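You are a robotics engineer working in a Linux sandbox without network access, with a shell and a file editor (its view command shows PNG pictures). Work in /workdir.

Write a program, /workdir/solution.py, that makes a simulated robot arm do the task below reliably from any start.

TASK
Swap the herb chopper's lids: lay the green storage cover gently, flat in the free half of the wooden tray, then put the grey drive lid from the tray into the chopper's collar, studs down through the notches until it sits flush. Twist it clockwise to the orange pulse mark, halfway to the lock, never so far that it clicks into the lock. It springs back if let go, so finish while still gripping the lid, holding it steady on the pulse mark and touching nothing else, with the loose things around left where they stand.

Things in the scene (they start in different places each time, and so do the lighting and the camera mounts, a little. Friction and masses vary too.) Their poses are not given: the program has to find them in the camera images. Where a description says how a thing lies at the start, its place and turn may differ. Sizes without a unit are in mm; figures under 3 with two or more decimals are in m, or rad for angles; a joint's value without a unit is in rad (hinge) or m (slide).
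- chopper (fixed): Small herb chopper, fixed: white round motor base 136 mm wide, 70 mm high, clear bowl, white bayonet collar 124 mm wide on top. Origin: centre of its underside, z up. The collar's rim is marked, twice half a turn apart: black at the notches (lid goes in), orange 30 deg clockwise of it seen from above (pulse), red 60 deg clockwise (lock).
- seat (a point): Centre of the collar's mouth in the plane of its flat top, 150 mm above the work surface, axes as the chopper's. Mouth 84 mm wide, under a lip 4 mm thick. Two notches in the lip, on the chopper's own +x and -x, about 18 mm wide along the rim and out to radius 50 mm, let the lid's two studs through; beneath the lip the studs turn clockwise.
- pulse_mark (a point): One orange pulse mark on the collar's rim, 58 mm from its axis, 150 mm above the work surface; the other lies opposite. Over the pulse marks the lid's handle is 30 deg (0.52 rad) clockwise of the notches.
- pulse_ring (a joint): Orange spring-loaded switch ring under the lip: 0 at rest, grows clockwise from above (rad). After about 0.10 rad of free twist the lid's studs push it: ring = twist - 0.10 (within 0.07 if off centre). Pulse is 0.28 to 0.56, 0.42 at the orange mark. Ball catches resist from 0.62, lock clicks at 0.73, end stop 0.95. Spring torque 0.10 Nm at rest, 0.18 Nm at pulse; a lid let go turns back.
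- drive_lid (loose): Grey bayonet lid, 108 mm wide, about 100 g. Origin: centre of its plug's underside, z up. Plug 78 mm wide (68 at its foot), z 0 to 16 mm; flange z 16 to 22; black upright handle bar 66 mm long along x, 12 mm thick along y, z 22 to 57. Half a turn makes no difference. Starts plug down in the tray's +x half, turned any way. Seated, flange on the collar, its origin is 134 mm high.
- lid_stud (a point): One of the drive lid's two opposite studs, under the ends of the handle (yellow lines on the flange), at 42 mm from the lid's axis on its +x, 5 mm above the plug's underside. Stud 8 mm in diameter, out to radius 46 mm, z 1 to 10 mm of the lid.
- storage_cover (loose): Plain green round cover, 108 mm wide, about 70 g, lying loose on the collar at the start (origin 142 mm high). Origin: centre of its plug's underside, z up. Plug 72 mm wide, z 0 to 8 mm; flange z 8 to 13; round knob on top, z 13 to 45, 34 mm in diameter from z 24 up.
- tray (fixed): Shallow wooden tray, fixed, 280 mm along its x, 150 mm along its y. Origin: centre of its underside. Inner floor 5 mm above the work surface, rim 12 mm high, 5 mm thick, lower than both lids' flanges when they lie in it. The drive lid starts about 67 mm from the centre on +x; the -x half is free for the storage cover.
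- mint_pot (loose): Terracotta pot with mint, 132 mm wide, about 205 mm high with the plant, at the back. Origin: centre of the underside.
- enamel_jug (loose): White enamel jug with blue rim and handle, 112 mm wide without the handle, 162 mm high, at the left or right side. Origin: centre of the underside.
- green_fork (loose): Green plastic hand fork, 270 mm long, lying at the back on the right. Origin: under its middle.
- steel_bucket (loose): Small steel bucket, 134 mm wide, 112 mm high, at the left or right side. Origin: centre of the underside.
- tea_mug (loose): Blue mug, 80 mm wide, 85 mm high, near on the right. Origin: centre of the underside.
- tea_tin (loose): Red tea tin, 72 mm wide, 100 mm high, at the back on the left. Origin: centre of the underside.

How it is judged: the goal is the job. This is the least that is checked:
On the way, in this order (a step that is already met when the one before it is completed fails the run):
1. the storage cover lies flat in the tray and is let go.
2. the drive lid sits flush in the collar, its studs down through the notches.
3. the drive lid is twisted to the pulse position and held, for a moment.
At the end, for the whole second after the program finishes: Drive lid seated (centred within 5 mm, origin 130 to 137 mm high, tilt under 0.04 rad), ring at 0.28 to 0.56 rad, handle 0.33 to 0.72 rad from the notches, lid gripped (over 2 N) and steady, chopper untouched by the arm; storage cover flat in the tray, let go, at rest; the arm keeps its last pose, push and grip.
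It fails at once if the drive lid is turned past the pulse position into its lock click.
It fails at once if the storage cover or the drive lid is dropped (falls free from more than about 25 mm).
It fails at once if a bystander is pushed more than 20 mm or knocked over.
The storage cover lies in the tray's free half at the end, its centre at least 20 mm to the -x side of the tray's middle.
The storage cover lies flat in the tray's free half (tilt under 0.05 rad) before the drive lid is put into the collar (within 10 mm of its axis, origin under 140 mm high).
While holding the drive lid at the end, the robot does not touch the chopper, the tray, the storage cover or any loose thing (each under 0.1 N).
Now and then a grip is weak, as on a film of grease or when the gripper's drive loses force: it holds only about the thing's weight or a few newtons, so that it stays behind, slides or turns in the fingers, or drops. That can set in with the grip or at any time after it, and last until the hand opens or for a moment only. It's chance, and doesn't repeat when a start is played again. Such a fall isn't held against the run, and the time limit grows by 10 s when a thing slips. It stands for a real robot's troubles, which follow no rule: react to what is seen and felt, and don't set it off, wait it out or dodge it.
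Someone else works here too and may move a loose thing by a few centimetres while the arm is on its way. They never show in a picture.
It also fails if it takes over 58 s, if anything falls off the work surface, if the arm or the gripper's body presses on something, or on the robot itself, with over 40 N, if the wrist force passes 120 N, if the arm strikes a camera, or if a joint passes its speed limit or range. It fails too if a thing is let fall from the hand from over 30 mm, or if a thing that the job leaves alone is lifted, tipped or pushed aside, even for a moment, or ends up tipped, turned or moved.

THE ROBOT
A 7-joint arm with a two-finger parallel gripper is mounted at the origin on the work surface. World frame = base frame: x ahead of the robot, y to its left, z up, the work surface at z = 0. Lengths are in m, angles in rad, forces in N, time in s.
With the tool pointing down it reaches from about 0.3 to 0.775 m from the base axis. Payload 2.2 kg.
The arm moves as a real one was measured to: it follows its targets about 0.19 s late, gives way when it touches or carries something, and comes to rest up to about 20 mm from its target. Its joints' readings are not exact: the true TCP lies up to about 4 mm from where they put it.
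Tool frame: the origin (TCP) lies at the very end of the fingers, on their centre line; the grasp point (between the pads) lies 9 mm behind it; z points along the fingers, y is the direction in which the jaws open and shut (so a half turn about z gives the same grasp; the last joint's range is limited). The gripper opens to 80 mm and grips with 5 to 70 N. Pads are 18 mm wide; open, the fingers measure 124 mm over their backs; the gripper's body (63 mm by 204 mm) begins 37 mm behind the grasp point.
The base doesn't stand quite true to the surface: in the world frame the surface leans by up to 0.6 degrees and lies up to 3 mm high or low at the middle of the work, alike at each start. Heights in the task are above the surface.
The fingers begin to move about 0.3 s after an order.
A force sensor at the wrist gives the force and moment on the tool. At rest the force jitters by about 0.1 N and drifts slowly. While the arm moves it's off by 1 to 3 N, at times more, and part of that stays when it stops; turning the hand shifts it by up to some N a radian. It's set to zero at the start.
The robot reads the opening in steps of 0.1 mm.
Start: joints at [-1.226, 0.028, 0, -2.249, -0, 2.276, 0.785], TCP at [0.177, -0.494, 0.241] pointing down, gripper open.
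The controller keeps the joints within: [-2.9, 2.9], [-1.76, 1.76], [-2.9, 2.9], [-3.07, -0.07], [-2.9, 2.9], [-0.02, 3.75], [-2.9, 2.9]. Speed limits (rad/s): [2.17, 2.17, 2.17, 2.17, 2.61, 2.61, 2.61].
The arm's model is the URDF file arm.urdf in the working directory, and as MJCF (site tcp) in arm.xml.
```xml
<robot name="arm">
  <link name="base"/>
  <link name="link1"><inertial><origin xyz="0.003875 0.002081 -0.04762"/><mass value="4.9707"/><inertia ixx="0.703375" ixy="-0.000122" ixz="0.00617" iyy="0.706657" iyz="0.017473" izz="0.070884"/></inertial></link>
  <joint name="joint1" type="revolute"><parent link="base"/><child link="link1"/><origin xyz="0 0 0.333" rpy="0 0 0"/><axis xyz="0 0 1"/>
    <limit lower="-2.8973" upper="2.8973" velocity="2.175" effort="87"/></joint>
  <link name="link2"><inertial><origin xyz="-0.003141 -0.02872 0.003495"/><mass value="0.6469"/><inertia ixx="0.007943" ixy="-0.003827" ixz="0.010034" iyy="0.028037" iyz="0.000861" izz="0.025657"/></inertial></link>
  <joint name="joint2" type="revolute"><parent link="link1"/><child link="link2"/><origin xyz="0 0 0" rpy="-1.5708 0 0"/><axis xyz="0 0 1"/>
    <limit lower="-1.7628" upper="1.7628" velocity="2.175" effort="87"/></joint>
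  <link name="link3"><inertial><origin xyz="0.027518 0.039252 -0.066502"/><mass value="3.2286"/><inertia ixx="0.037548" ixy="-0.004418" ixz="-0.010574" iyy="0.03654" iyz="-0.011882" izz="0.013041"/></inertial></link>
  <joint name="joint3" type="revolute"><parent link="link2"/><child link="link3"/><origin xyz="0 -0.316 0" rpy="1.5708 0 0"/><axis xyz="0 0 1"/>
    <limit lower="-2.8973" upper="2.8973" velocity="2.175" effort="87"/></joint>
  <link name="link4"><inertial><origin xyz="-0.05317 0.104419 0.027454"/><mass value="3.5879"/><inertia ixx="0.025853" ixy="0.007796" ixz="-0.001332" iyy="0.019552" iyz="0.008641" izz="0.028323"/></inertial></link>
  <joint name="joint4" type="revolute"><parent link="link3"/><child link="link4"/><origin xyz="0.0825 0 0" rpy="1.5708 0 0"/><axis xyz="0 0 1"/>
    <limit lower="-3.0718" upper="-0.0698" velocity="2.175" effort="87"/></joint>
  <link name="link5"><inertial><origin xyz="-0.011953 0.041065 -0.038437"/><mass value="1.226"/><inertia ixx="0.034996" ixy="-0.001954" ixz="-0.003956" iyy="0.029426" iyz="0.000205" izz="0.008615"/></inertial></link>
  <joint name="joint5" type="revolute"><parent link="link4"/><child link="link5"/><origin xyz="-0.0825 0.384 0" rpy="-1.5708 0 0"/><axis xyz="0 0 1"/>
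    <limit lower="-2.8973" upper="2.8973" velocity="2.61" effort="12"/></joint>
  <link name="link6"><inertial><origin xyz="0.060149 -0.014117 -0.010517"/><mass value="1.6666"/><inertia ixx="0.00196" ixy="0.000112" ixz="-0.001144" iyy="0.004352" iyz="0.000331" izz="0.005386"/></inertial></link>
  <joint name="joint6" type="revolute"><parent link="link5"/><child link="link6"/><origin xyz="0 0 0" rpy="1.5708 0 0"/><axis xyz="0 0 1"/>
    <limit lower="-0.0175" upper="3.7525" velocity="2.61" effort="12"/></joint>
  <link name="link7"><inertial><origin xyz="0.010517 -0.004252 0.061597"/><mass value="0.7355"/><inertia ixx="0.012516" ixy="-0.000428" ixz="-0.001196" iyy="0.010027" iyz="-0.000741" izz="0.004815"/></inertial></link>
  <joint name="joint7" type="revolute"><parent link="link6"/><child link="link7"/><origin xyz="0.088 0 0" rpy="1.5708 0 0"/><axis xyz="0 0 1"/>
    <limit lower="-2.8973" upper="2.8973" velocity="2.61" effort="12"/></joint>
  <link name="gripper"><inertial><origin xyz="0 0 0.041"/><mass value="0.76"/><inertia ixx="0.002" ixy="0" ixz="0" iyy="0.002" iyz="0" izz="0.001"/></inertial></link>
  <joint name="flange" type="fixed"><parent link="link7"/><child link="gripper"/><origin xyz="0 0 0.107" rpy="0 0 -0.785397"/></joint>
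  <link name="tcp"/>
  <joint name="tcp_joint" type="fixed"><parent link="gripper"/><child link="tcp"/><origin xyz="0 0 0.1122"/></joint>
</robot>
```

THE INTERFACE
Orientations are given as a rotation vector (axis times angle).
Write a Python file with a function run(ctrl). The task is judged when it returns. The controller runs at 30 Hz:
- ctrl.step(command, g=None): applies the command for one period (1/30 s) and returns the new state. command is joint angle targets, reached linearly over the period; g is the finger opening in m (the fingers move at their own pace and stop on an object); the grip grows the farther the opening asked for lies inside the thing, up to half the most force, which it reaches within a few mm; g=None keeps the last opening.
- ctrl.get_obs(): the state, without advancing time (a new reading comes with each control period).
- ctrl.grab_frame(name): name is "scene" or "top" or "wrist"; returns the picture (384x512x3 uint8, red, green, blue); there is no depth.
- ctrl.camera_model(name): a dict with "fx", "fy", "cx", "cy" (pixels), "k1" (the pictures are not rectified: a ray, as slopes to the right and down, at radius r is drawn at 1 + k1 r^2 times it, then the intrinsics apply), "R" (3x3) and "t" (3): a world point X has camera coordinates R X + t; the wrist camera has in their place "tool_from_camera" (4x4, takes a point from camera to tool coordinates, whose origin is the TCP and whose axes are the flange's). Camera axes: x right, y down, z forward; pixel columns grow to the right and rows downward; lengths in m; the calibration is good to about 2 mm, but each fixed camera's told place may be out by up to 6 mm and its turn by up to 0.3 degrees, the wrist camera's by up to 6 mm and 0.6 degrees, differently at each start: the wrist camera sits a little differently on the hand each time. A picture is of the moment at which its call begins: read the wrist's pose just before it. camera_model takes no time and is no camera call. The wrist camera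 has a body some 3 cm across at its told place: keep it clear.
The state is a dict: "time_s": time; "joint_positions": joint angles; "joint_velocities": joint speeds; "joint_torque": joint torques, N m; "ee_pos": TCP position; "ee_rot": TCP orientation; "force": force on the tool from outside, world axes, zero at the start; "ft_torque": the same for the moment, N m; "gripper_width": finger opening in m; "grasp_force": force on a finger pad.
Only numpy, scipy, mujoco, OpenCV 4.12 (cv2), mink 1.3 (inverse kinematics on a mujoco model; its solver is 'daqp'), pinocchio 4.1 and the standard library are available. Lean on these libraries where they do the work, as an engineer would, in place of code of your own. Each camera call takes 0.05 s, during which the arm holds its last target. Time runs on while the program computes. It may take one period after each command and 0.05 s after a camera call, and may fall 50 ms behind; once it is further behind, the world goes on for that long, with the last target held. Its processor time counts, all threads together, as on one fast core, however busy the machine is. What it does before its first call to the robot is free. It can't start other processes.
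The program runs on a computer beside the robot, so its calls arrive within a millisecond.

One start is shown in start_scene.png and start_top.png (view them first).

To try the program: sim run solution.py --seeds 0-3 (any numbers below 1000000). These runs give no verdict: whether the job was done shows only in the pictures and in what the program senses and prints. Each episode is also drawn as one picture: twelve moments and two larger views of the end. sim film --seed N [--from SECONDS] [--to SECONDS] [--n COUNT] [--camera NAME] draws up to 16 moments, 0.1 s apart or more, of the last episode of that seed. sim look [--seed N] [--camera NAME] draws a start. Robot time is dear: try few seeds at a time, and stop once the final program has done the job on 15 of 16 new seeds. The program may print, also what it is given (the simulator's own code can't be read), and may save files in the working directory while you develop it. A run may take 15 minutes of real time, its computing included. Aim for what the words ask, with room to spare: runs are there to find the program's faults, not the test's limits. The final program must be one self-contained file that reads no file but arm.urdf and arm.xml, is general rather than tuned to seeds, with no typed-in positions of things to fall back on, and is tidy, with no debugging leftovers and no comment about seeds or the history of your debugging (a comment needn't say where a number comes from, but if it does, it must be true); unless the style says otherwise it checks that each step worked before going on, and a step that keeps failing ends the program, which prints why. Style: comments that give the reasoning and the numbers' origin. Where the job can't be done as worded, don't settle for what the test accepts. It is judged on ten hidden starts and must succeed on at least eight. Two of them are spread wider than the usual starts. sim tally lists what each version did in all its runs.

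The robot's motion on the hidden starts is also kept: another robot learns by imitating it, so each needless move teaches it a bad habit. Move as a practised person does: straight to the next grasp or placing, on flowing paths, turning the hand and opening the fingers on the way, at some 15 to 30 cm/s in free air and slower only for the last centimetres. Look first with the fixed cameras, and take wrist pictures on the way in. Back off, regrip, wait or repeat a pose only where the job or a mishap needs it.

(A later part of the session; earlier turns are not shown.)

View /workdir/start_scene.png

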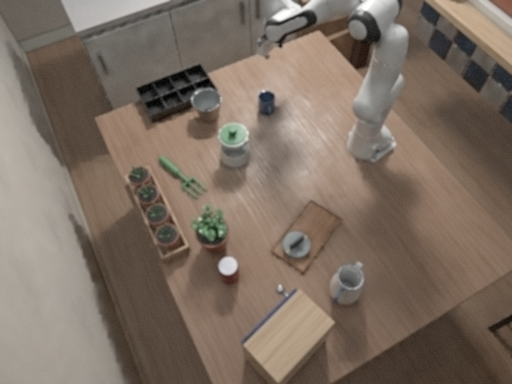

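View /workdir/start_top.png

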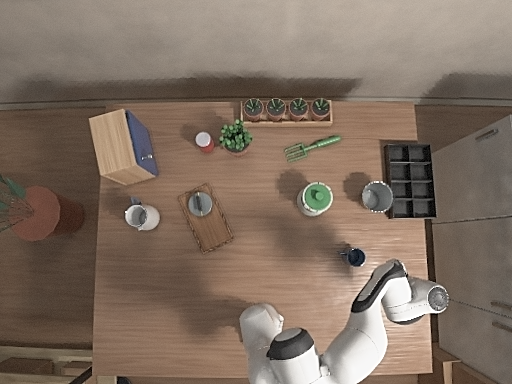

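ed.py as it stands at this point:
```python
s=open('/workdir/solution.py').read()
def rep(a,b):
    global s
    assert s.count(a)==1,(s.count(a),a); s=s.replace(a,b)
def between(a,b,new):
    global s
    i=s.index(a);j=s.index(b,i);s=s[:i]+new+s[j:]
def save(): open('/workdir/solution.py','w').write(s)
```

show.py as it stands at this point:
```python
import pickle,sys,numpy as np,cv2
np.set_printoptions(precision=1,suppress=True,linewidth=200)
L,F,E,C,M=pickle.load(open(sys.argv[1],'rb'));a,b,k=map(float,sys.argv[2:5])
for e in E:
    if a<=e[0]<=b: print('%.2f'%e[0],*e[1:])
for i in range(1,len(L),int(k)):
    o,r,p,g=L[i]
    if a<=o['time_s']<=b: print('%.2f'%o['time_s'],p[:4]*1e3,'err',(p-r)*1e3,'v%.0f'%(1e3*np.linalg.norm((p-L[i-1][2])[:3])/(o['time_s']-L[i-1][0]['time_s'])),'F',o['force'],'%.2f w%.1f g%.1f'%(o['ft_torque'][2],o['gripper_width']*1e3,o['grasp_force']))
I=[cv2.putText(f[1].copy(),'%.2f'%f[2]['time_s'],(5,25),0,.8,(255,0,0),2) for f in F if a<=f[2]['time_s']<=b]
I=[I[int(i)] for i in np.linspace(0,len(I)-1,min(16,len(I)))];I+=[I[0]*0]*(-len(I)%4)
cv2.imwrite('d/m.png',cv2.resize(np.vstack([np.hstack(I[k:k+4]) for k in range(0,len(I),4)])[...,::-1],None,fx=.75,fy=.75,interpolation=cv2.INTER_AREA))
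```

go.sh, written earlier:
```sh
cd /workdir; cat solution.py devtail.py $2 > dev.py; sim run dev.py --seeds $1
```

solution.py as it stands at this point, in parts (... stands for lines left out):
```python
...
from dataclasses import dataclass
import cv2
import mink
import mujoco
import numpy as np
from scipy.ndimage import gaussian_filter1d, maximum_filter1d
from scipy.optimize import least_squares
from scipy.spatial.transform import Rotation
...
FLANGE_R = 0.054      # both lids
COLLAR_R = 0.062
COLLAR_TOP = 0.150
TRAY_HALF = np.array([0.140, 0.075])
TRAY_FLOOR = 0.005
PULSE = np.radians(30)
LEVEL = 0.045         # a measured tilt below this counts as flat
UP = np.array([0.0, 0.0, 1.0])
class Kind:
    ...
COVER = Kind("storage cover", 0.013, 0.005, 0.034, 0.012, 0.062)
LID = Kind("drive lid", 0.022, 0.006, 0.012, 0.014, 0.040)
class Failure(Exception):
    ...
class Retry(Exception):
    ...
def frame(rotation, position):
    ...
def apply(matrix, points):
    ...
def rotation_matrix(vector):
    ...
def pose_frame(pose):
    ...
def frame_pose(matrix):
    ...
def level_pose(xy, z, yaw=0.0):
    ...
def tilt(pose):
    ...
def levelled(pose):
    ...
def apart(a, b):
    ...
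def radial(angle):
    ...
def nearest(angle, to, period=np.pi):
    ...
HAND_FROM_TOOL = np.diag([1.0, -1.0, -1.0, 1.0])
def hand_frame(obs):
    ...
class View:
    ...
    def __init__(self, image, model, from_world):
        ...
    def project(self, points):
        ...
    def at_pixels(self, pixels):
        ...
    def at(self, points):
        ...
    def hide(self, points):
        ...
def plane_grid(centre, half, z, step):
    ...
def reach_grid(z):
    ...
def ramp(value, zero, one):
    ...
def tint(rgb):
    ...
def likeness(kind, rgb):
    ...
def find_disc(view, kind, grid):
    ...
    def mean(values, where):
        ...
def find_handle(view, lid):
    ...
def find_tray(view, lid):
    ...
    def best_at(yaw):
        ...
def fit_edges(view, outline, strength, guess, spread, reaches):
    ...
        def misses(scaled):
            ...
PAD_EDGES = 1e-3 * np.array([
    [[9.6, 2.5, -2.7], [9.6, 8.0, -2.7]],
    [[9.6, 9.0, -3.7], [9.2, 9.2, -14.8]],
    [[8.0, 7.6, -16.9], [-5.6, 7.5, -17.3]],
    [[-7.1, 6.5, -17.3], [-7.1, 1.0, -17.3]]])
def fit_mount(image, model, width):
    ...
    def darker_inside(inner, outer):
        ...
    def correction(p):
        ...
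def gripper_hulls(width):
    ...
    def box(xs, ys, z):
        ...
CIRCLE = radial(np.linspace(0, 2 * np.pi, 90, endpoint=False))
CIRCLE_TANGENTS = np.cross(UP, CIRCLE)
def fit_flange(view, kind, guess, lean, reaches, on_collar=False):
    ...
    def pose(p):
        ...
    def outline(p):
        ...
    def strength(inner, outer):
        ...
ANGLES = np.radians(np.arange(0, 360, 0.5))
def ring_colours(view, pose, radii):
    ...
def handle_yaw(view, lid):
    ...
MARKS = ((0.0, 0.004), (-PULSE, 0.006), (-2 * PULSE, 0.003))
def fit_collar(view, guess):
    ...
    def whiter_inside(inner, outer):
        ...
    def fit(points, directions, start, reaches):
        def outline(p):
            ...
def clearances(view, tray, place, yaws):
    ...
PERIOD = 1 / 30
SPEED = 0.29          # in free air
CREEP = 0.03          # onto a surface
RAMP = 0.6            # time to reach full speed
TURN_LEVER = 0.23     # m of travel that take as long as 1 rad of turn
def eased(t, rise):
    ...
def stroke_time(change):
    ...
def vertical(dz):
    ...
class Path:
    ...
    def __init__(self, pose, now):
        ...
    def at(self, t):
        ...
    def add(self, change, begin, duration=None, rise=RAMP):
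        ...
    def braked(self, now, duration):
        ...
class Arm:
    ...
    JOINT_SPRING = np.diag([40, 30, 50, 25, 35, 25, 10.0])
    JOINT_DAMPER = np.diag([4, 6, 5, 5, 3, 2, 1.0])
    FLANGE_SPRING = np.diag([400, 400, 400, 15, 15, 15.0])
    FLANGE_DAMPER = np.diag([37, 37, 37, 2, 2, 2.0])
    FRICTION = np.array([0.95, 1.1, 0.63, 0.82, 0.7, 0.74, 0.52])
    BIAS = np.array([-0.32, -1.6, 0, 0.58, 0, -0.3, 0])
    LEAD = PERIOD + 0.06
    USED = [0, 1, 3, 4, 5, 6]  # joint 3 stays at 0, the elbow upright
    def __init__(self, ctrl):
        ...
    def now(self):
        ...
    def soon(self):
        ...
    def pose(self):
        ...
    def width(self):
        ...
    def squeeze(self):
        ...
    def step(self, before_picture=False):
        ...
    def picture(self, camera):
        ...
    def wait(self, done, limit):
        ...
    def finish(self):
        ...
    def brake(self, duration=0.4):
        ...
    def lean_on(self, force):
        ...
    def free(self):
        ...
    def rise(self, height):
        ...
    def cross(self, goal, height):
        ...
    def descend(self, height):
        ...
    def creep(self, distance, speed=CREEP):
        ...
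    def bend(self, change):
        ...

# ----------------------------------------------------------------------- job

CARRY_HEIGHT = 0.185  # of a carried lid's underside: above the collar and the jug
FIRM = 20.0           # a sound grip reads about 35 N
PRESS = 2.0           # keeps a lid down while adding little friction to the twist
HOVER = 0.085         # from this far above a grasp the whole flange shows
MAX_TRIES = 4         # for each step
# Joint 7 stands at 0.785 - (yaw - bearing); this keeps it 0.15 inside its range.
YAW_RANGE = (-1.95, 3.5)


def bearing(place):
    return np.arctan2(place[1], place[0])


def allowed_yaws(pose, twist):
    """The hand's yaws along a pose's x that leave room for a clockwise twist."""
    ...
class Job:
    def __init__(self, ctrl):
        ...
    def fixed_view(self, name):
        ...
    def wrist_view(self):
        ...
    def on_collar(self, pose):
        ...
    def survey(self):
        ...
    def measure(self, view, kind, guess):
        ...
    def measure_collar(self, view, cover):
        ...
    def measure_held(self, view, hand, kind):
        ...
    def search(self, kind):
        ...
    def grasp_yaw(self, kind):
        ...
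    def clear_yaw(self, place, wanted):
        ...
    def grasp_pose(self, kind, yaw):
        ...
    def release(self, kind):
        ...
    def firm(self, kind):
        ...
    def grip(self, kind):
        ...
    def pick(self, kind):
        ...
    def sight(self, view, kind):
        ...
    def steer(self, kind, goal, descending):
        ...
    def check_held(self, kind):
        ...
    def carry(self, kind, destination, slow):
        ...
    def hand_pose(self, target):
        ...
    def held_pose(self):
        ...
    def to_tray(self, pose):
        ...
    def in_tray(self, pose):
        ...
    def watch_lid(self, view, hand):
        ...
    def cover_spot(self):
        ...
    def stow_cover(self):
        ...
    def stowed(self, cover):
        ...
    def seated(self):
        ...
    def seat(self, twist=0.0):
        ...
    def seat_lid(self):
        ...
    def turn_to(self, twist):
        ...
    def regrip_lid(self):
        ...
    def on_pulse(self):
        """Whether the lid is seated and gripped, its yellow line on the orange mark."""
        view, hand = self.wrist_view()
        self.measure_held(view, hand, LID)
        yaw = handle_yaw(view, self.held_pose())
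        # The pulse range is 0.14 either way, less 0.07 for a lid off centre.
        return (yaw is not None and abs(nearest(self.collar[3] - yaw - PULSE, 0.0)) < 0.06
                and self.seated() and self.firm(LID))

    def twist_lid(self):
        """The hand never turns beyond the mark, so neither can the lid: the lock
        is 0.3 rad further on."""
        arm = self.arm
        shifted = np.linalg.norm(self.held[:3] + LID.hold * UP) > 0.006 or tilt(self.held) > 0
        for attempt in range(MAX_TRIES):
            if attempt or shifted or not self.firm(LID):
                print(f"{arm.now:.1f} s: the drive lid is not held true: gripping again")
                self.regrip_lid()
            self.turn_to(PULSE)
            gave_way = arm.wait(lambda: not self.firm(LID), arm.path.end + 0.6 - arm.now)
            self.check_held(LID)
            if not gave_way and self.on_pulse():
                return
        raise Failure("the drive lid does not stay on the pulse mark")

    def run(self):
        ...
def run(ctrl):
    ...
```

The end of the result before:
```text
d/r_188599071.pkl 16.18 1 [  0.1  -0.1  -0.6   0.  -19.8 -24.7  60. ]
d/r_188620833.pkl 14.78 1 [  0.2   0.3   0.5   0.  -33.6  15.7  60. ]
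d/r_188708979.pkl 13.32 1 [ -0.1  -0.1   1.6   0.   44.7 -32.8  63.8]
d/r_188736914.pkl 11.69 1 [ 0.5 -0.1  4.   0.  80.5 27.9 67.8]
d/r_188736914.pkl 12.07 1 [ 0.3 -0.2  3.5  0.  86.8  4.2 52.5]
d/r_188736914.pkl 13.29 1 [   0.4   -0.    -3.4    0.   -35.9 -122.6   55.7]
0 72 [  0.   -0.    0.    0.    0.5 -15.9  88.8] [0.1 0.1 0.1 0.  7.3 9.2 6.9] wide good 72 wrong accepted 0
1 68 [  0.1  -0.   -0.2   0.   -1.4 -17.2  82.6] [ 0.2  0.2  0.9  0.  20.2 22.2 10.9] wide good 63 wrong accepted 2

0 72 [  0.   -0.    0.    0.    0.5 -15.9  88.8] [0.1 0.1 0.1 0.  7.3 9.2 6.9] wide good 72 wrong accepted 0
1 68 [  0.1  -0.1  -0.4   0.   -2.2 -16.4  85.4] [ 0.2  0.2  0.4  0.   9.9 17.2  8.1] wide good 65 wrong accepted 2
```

```bash
cd /workdir; cat > t5.py <<'E'
from solution import *
import pickle,glob,sys
np.set_printoptions(precision=1,suppress=True,linewidth=200)
A=[];B=[]
for f in sys.argv[1:]:
  L,F,E,C,M=pickle.load(open(f,'rb'));e=[e for e in E if e[1]=='collar'][-1];col=e[2]/1e3
  H0=hand_frame(min(F,key=lambda x:abs(x[2]['time_s']+.05-e[0]))[2])
  n,im,o=F[-2];H=hand_frame(o);v=View(im,C['wrist'],np.linalg.inv(H@HAND_FROM_TOOL@M))
  for h in gripper_hulls(o['gripper_width']): v.hide(apply(H,h))
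  c=fit_collar(v,col-vertical(.0015))
  if c is None: continue
  print(f,round(frame_pose(H)[3]-frame_pose(H0)[3],2),(c-col)[:3]*1e3,round(nearest(c[3]-col[3],0),3))
  A.append(np.c_[(H-H0)[:2,:2],H0[:2,:2]]);B.append((c-col)[:2])
print(np.linalg.lstsq(np.vstack(A),np.hstack(B),rcond=None)[0]*1e3)
E
python t5.py d/r_*
```

```text
d/r_188513503.pkl -0.38 [0.5 0.4 1. ] -0.007
d/r_188596738.pkl 3.02 [-0.3  0.1 -0.7] -0.005
d/r_188599071.pkl 0.02 [ 0.2  0.7 -0.6] -0.007
d/r_188600108.pkl -0.46 [0.5 0.6 0.1] 0.0
d/r_188603839.pkl -0.17 [0.2 0.5 0.3] -0.005
d/r_188620833.pkl 0.27 [-0.5  0.5 -0.3] 0.007
d/r_188622701.pkl -0.58 [-0.4  0.8  0.1] 0.004
d/r_188692365.pkl -0.27 [ 0.5  0.2 -0. ] 0.005
d/r_188693571.pkl -0.77 [ 0.3  1.  -0.3] 0.004
d/r_188701642.pkl 0.63 [0.7 1.1 0.3] 0.007
d/r_188708979.pkl -0.06 [-1.6  0.1  1.1] -0.002
d/r_188722784.pkl 2.22 [-0.4  0.1  0. ] -0.001
d/r_188730030.pkl -0.17 [0.9 0.5 0.6] -0.005
d/r_188730852.pkl 2.41 [-1.2  0.9  0.3] 0.001
d/r_188736914.pkl 0.26 [0.5 0.6 0.3] 0.001
[0.3 0.2 0.1 0.7]
```

```bash
cd /workdir; python - <<'E'
from ed import *
rep("            self.turn_to(PULSE)\n","            self.turn_to(TWIST)\n")
rep("self.collar[3] - yaw - PULSE, 0.0)) < 0.06","self.collar[3] - yaw - TWIST, 0.0)) < 0.05")
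rep("        # The pulse range is 0.14 either way, less 0.07 for a lid off centre.\n","        # The pulse range begins 0.12 short of TWIST, less 0.07 for a lid off centre.\n")
rep("MAX_TRIES = 4         # for each step\n","""MAX_TRIES = 4         # for each step
# The orange mark spans 0.47 to 0.58 rad. The lid was felt to meet a stiff
# resistance from about 0.51, so it is held just short of that.
TWIST = 0.50
""")
save()
E
cat > inj.py <<'E'
# fault injection; FAULT=(kind name, trigger, mode)
_S={'job':None,'until':None,'done':False,'t0':None}
_g=Job.grip
def _grip(s,k):
    _g(s,k)
    if k.name.startswith(FAULT[0]) and _S['t0'] is None: _S.update(job=s,t0=s.arm.now,k=k)
Job.grip=_grip
_st=Arm.step
def _step(a,*x,**kw):
    j=_S['job'];want=a.opening
    if j and not _S['done']:
        if _S['until'] is None and FAULT[1](j,a.now-_S['t0']): _S['until']=a.now+FAULT[3];print('INJECT %.1f'%a.now)
        if _S['until']:
            if a.now>_S['until'] or want>0: _S['done']=True
            else: a.opening=_S['k'].grip+FAULT[2]
    _st(a,*x,**kw);a.opening=want
Arm.step=_step
E
cat > fi.sh <<'E'
cd /workdir; (echo "FAULT=$2"; cat inj.py) > inj2.py; sh go.sh $1 inj2.py | grep -v '^[0-9] run\|printed' | cut -c1-160
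E
sh fi.sh 20 "('sto',lambda j,t:t>0,.003,.5)"; sh fi.sh 21 "('sto',lambda j,t:t>1.1,.004,.25)"; sh fi.sh 22 "('dri',lambda j,t:t>1.4,.004,.25)";  sh fi.sh 23 "('dri',lambda j,t:j.arm.press>0 and t>1 and j.collar[3]-j.arm.pose[3]>.15,.003,9)"
```

```text
seed 20: ran (21.04 s, 0.16 s of it while the program computed)
  peaks (forces smoothed over 0.04 s; joint_speed as a share of its limit): {'wrist_N': 5.85, 'joint_speed': 0.39}
    INJECT 3.9
    4.9 s: the storage cover slipped out of the fingers: trying again
    d/r_215901396.pkl mount [0.3 0.3 3.9] 0.95
    3.8 *grip [ 0.6  1.4 11.2] 33.2 32.9 in tray [113.  346.1]
    5.6 *search [453.1 116.1 160.   97.1   0.    0. ]
    7.9 *grip [ 0.6  1.  11.6] 33.2 29.4 in tray [111.  346.3]
    11.3 *down [ 446.6 -269.3   18.1  -95.3   -1.    -0.2] held [ -0.    0.1 -10.7   0.   -0.    0. ]
    12.2 *stowed [18.4  1.3 13.5] [-74.5  -1.4]
    14.1 *grip [ 0.2  1.  13.3] 11.8 35.0 in tray [58.  -5.5]
    17.7 *down [ 0.4  1.1 -2.6 -1.7  1.8 -2.6] held [ -0.3   0.3 -13.6   0.   -0.   -0. ]
    19.7 *end [   1.     0.6   -1.9 -503.5    1.9   -4.1] F [ 0.6 -0.   3.9] T [-281.3   20.1  234.8] 35.1 11.8
seed 20 drawn, picture: /workdir/pics/film_27_20.png
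seed 21: ran (21.98 s, 0.12 s of it while the program computed)
  peaks (forces smoothed over 0.04 s; joint_speed as a share of its limit): {'wrist_N': 19.09, 'joint_speed': 0.58}
    INJECT 4.2
    5.0 s: the storage cover slipped out of the fingers: trying again
    9.2 s: the fingers did not get hold of the storage cover: trying again
    10.7 s: the hand met something on its way to the storage cover: trying again
    12.3 s: the wrist camera cannot make out the storage cover: trying again
    15.2 s: the wrist camera cannot make out the storage cover: trying again
    17.5 s: the wrist camera cannot make out the storage cover: trying again
    d/r_215935740.pkl mount [-1.   0.7  2.9] 0.94
    3.1 *grip [ 1.3  0.2 11.9] 33.2 31.5 in tray [-332.1  554.1]
    5.9 *search [640.1  85.4  18.  428.2   0.    0. ]
    13.2 *search [ 748.7   40.1   18.  -146.7    0.     0. ]
    16.1 *search [ 694.6   -4.    18.  -148.     0.     0. ]
    18.5 *search [ 638.5   87.6   18.  -154.7    0.     0. ]
    giving up: the wrist camera cannot make out the storage cover, 4 times
seed 21 drawn, picture: /workdir/pics/film_28_21.png
seed 22: ran (23.76 s, 0.17 s of it while the program computed)
  peaks (forces smoothed over 0.04 s; joint_speed as a share of its limit): {'wrist_N': 6.42, 'joint_speed': 0.44}
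    INJECT 12.6
    13.4 s: the drive lid slipped out of the fingers: trying again
    d/r_215968218.pkl mount [ 3.4  0.1 -0.2] 0.98
    4.5 *grip [ 0.8  1.3 11.5] 33.2 32.4 in tray [239.1 417.8]
    8.3 *down [ 466.2 -253.1   18.2  257.4   -1.4   -1.5] held [-1.5  0.1 -9.9  0.  -0.  -0. ]
    9.3 *stowed [ 18.3 -10.2  -4.6] [-72.8  -1.6]
    11.2 *grip [ 0.1  0.8 13.6] 11.8 35.0 in tray [60.4 -7.4]
    14.3 *search [531.   34.4  27.  193.3   0.    0. ]
    17.3 *grip [ 0.4 -0.  13.3] 11.8 35.0 in tray [ 83.1 246.1]
    20.4 *down [ 0.7  0.9 -1.4 -0.3  0.5 -2.1] held [ -1.4   0.  -19.8   0.    0.   -0. ]
    22.4 *end [   1.4    0.7   -1.2 -502.6   -0.2   -3.5] F [1.4 0.9 1.8] T [  69.8 -278.9  212.2] 35.1 11.8
seed 22 drawn, picture: /workdir/pics/film_29_22.png
seed 23: ran (19.42 s, 0.16 s of it while the program computed)
  peaks (forces smoothed over 0.04 s; joint_speed as a share of its limit): {'wrist_N': 7.79, 'joint_speed': 0.36}
    INJECT 13.7
    14.0 s: the drive lid is not held true: gripping again
    d/r_215992477.pkl mount [1.8 0.2 6.4] 0.81
    3.1 *grip [ 0.9  0.7 11.8] 33.2 34.5 in tray [  84.4 -363. ]
    6.6 *down [ 389.9  226.6   17.6 -530.     2.    -2.9] held [  0.1  -0.2 -11.3   0.   -0.    0. ]
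    7.5 *stowed [17.9 -4.2 17.8] [-86.3   1.5]
    9.4 *grip [ 0.1 -0.6 13.3] 11.8 35.0 in tray [34.   5.6]
    13.0 *down [ 0.5 -1.2 -1.7  1.9 -1.1 -2.5] held [ -1.2   0.1 -13.5   0.   -0.   -0. ]
    16.2 *grip [ 1.5  0.2 14. ] 11.9 34.9 in tray [  85.3 -363. ]
    18.1 *end [   2.    -0.3   -1.3 -504.4   -0.8   -2.2] F [2.3 0.8 2. ] T [  13.  -500.2  207.7] 34.9 11.8
seed 23 drawn, picture: /workdir/pics/film_30_23.png
```

```bash
cd /workdir; python show.py d/r_215968218.pkl 12.5 22.5 1000; cp d/m.png d/m2.png; python show.py d/r_215935740.pkl 4.3 14 1000
```

View /workdir/d/m.png

View /workdir/d/m2.png

```text
12.51 held [ -1.    0.1 -13.2   0.   -0.   -0. ] True
12.93 held [ -1.    0.1 -13.2   0.   -0.   -0. ] True
13.34 held [ -1.    0.1 -13.2   0.   -0.   -0. ] False
14.29 *search [531.   34.4  27.  193.3   0.    0. ]
14.91 meas drive lid [ 528.2   31.1   21.8 2914.7    1.4  -19.4]
15.16 meas drive lid [ 530.1   30.9   22.2 2914.7   -5.8  -17.9]
15.41 meas drive lid [ 531.5   30.3   21.9 2906.   -18.    -0.1]
15.66 meas drive lid [ 531.7   29.9   22.4 2906.   -25.1   -7.2]
15.91 meas drive lid [ 531.4   30.3   21.4 2906.   -15.2    3.2]
16.16 meas drive lid [ 531.    31.4   21.6 2906.   -17.5   -9.1]
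16.41 meas drive lid [ 530.7   32.2   21.4 2914.7  -15.4   -5.6]
17.27 *grip [ 0.4 -0.  13.3] 11.8 35.0 in tray [ 83.1 246.1]
17.86 held [ -1.2   0.  -13.5   0.   -0.   -0. ] True
18.24 held [ -1.2   0.  -13.6   0.   -0.   -0. ] True
18.66 held [ -1.4   0.1 -19.7   0.   -0.   -0. ] True
19.04 held [ -1.3   0.  -19.8   0.    0.   -0. ] True
19.43 held [ -1.4   0.  -19.8   0.    0.   -0. ] True
20.43 *down [ 0.7  0.9 -1.4 -0.3  0.5 -2.1] held [ -1.4   0.  -19.8   0.    0.   -0. ]
20.51 held [ -1.1  -0.1 -19.3   0.    0.   -0. ] True
22.39 held [ -1.2  -0.3 -19.8   0.    0.   -0. ] True
22.39 *end [   1.4    0.7   -1.2 -502.6   -0.2   -3.5] F [1.4 0.9 1.8] T [  69.8 -278.9  212.2] 35.1 11.8
4.45 held [ -1.1   0.  -10.9   0.   -0.   -0. ] True
4.45 meas drive lid None
4.83 held [ -1.1   0.  -10.9   0.   -0.   -0. ] False
4.83 meas drive lid None
5.88 *search [640.1  85.4  18.  428.2   0.    0. ]
5.97 meas storage cover [637.8  85.5  39.4 428.2 391.9 -48.6]
6.22 meas storage cover [638.   85.2  38.1 428.2 415.3 -42.8]
6.47 meas storage cover None
6.72 meas storage cover None
6.97 meas storage cover None
7.22 meas storage cover None
7.47 meas storage cover None
9.82 meas storage cover None
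10.07 meas storage cover [664.  143.7  40.5 428.2 306.4 -62.6]
10.32 meas storage cover [672.  138.7  31.2 428.2 327.  -58.3]
10.57 meas storage cover None
10.75 meas storage cover None
11.00 meas storage cover None
11.25 meas storage cover None
11.50 meas storage cover None
11.75 meas storage cover None
12.00 meas storage cover None
12.25 meas storage cover None
13.17 *search [ 748.7   40.1   18.  -146.7    0.     0. ]
13.25 meas storage cover None
13.50 meas storage cover None
13.75 meas storage cover None
14.00 meas storage cover None
```

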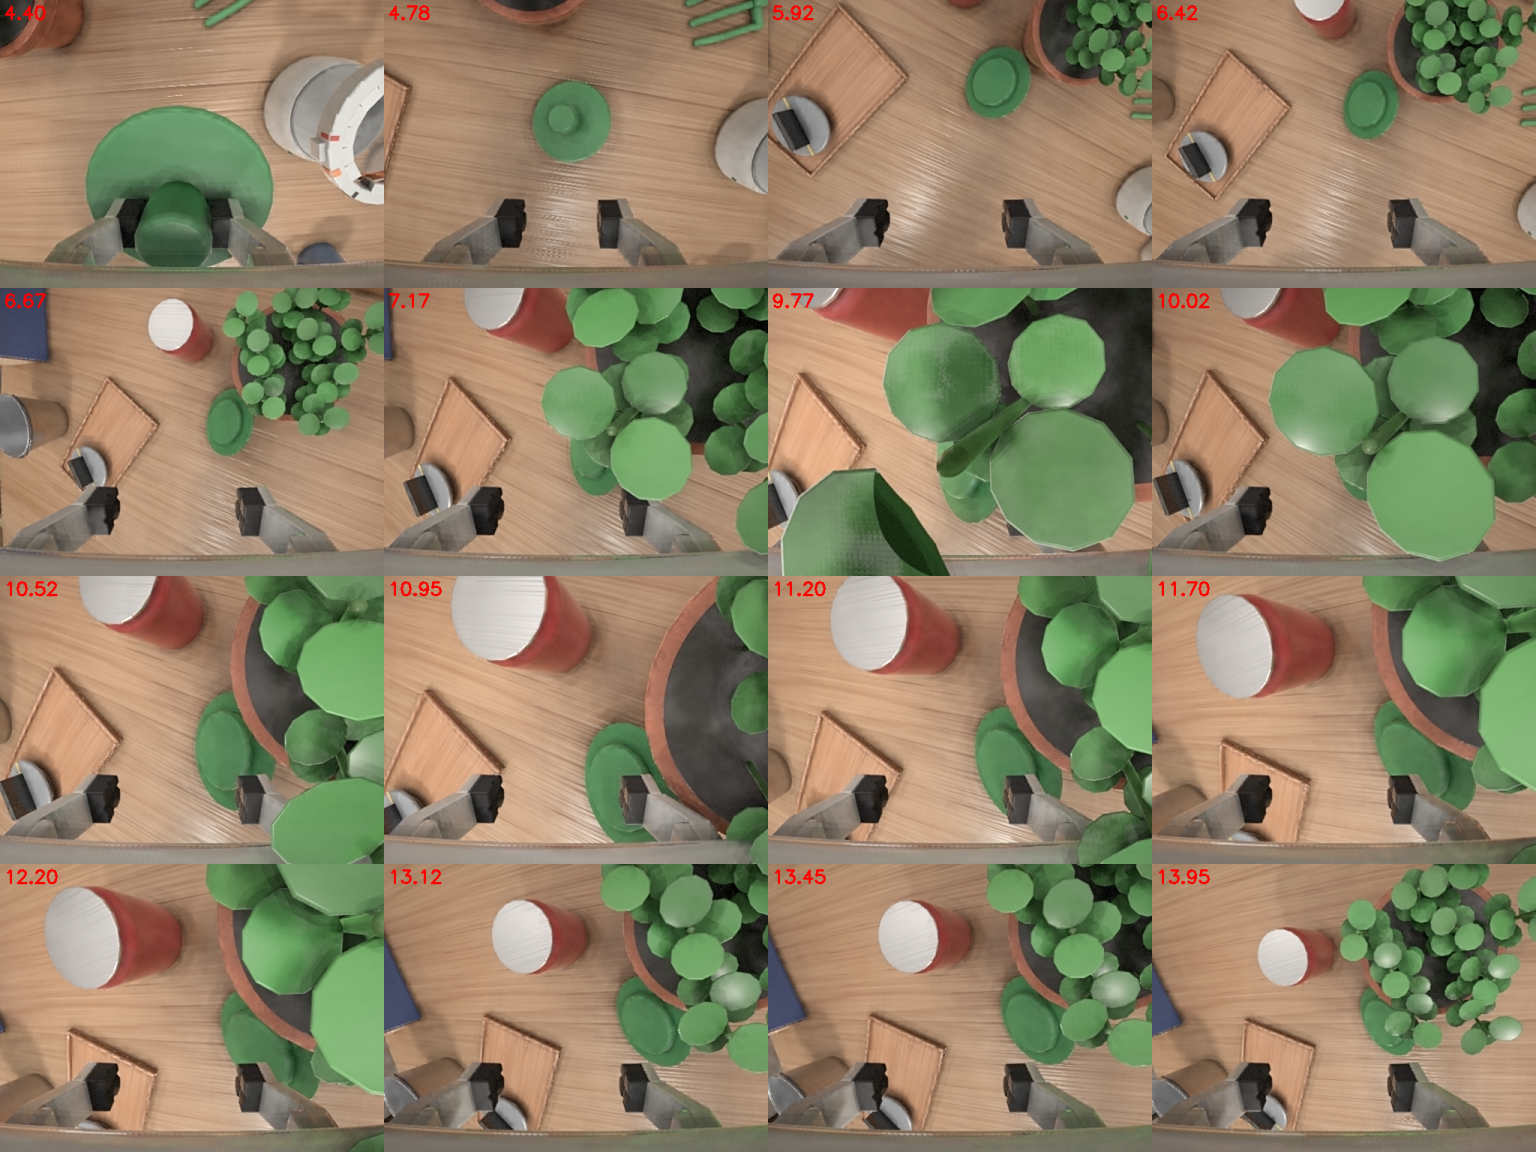

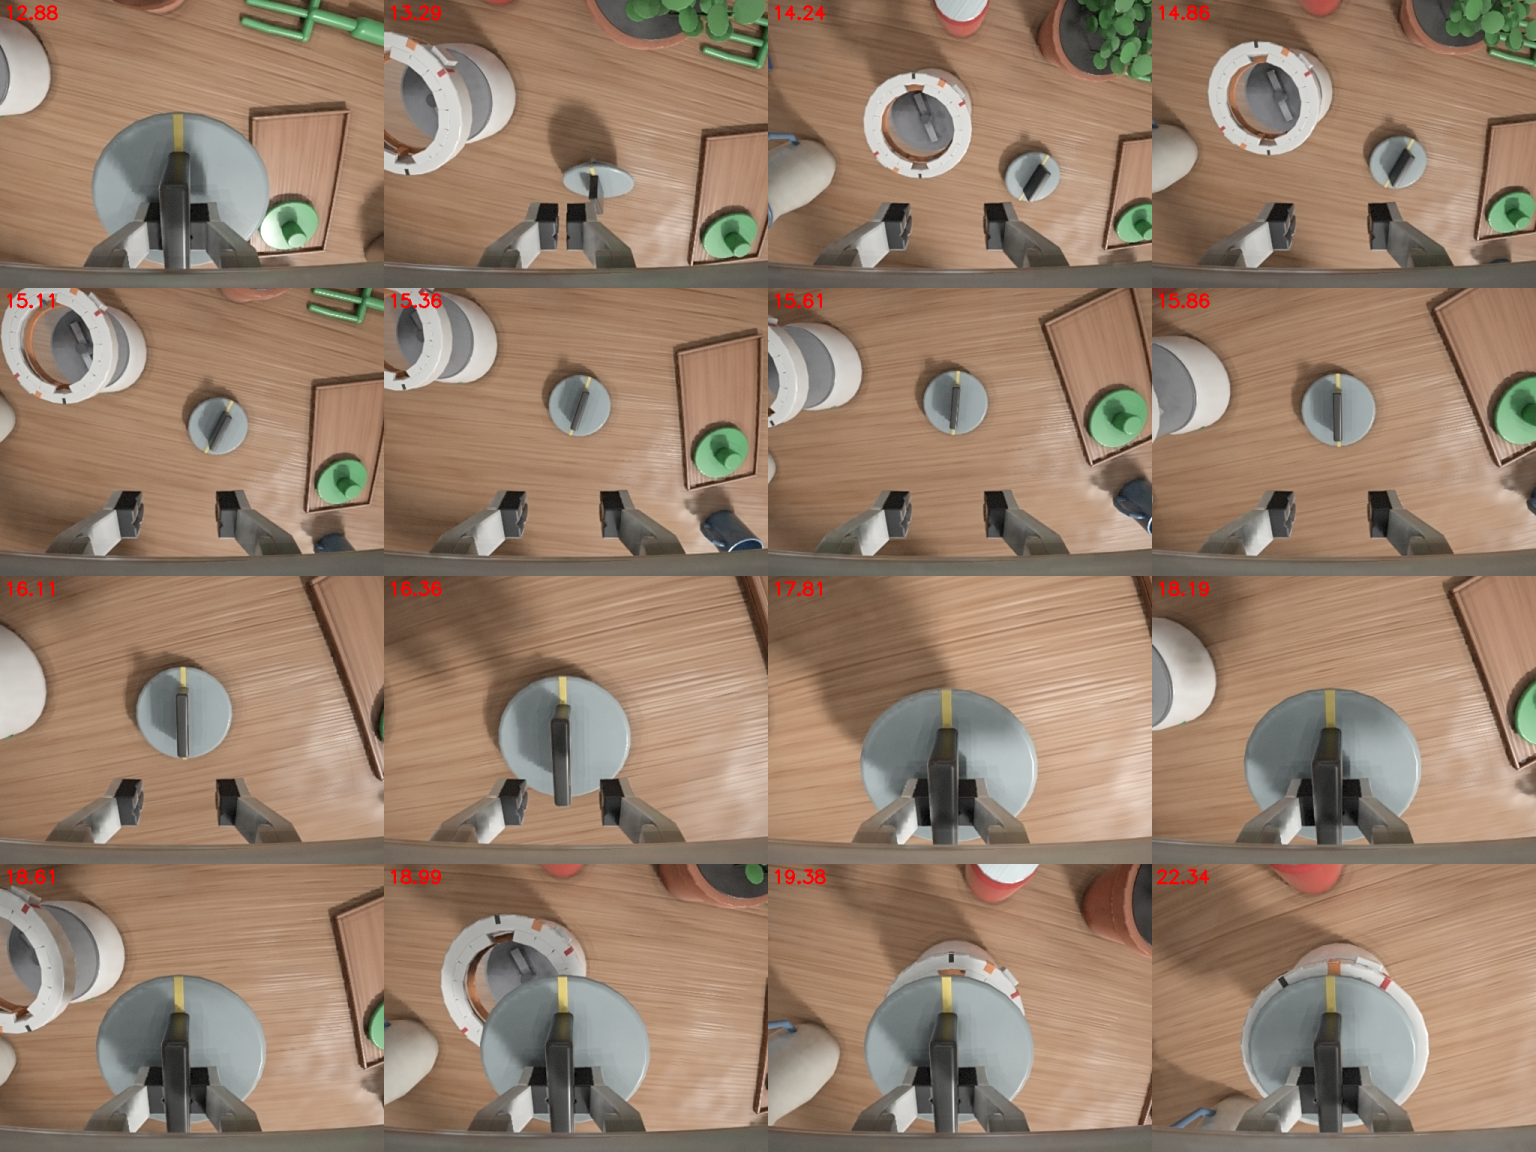

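```bash
cd /workdir; for s in $(seq 100 219); do p=$(sim look --seed $s --camera top | sed 's/picture: //'); mv $p d/top_$s.png 2>/dev/null || cp $p d/top_$s.png; done; cat > t6.py <<'E'
from solution import *
import pickle,glob
np.set_printoptions(precision=2,suppress=True,linewidth=200)
m=pickle.load(open(sorted(glob.glob('d/p0*'))[4],'rb'))['top'][1];R=[];T=[]
for s in range(100,220):
    im=cv2.imread('d/top_%d.png'%s)[...,::-1];v=View(im,m,frame(m['R'],m['t']))
    c,sc=find_disc(v,COVER,reach_grid(.155));l,sl=find_disc(v,LID,reach_grid(.027));t,st=find_tray(v,l);h=find_handle(v,l)
    R.append(np.r_[s,sc,sl,st,c[:2],l[:2],t[3],apply(np.linalg.inv(pose_frame(t)),l)[:2]*1e3,apart(c,t)])
    b=cv2.resize(im,None,fx=2,fy=2);P=lambda X:(v.project(X)*2+.5).round().astype('i4')
    for p in P(apply(pose_frame(t),np.array([[.14,.075,.01],[.14,-.075,.01],[-.14,-.075,.01],[-.14,.075,.01]]))): cv2.circle(b,p,2,(0,255,255),-1)
    for k in(-.06,.06): cv2.circle(b,P(l+k*radial(h)),2,(255,0,0),-1)
    T.append(cv2.putText(cv2.getRectSubPix(b,(128,150),P(t[:3]).astype(float)),str(s),(0,12),0,.4,(255,255,255)))
R=np.array(R);print(np.percentile(R,[0,3,50,97,100],axis=0));print(np.sort(R[:,9]).round())
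for i in range(1,12): print(i,R[R[:,i].argsort()[:2],0],R[R[:,i].argsort()[-2:],0])
cv2.imwrite('d/m.png',np.vstack([np.hstack(T[k:k+12]) for k in range(0,120,12)])[...,::-1])
E
python t6.py
```

View /workdir/d/m.png

```text
[[100.     0.84   0.7    0.57   0.36  -0.32   0.36  -0.35  -3.05  10.   -18.     0.21]
 [103.57   0.88   0.83   0.58   0.39  -0.29   0.42  -0.3   -2.67  15.14 -14.     0.24]
 [159.5    0.98   0.95   0.68   0.49  -0.12   0.53   0.14  -0.01  54.     3.     0.4 ]
 [215.43   1.     0.99   0.77   0.61   0.33   0.66   0.32   0.51  75.72  16.     0.61]
 [219.     1.     0.99   0.84   0.67   0.38   0.67   0.38   3.08  82.    18.     0.65]]
[10. 10. 14. 14. 16. 18. 18. 20. 20. 20. 20. 22. 22. 24. 24. 26. 26. 26. 28. 28. 30. 30. 30. 30. 30. 32. 32. 34. 34. 34. 34. 36. 36. 36. 36. 38. 38. 38. 40. 40. 42. 44. 44. 44. 44. 44. 46. 46. 46.
 48. 50. 50. 50. 50. 50. 52. 52. 52. 52. 54. 54. 54. 54. 54. 54. 54. 56. 56. 56. 56. 58. 58. 58. 58. 58. 58. 58. 58. 58. 58. 60. 60. 60. 60. 60. 60. 60. 60. 60. 62. 62. 62. 62. 62. 62. 62. 62. 64.
 64. 64. 64. 64. 64. 64. 66. 66. 66. 66. 68. 72. 72. 72. 74. 74. 74. 74. 78. 80. 80. 82.]
1 [197. 217.] [101. 189.]
2 [151. 173.] [166. 108.]
3 [142. 158.] [167. 114.]
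4 [127. 172.] [125. 103.]
5 [111. 136.] [148. 134.]
6 [151. 121.] [139. 147.]
7 [142. 101.] [169. 208.]
8 [124. 201.] [121. 216.]
9 [201. 213.] [136. 198.]
10 [197. 104.] [149. 209.]
11 [158. 174.] [156. 101.]
```

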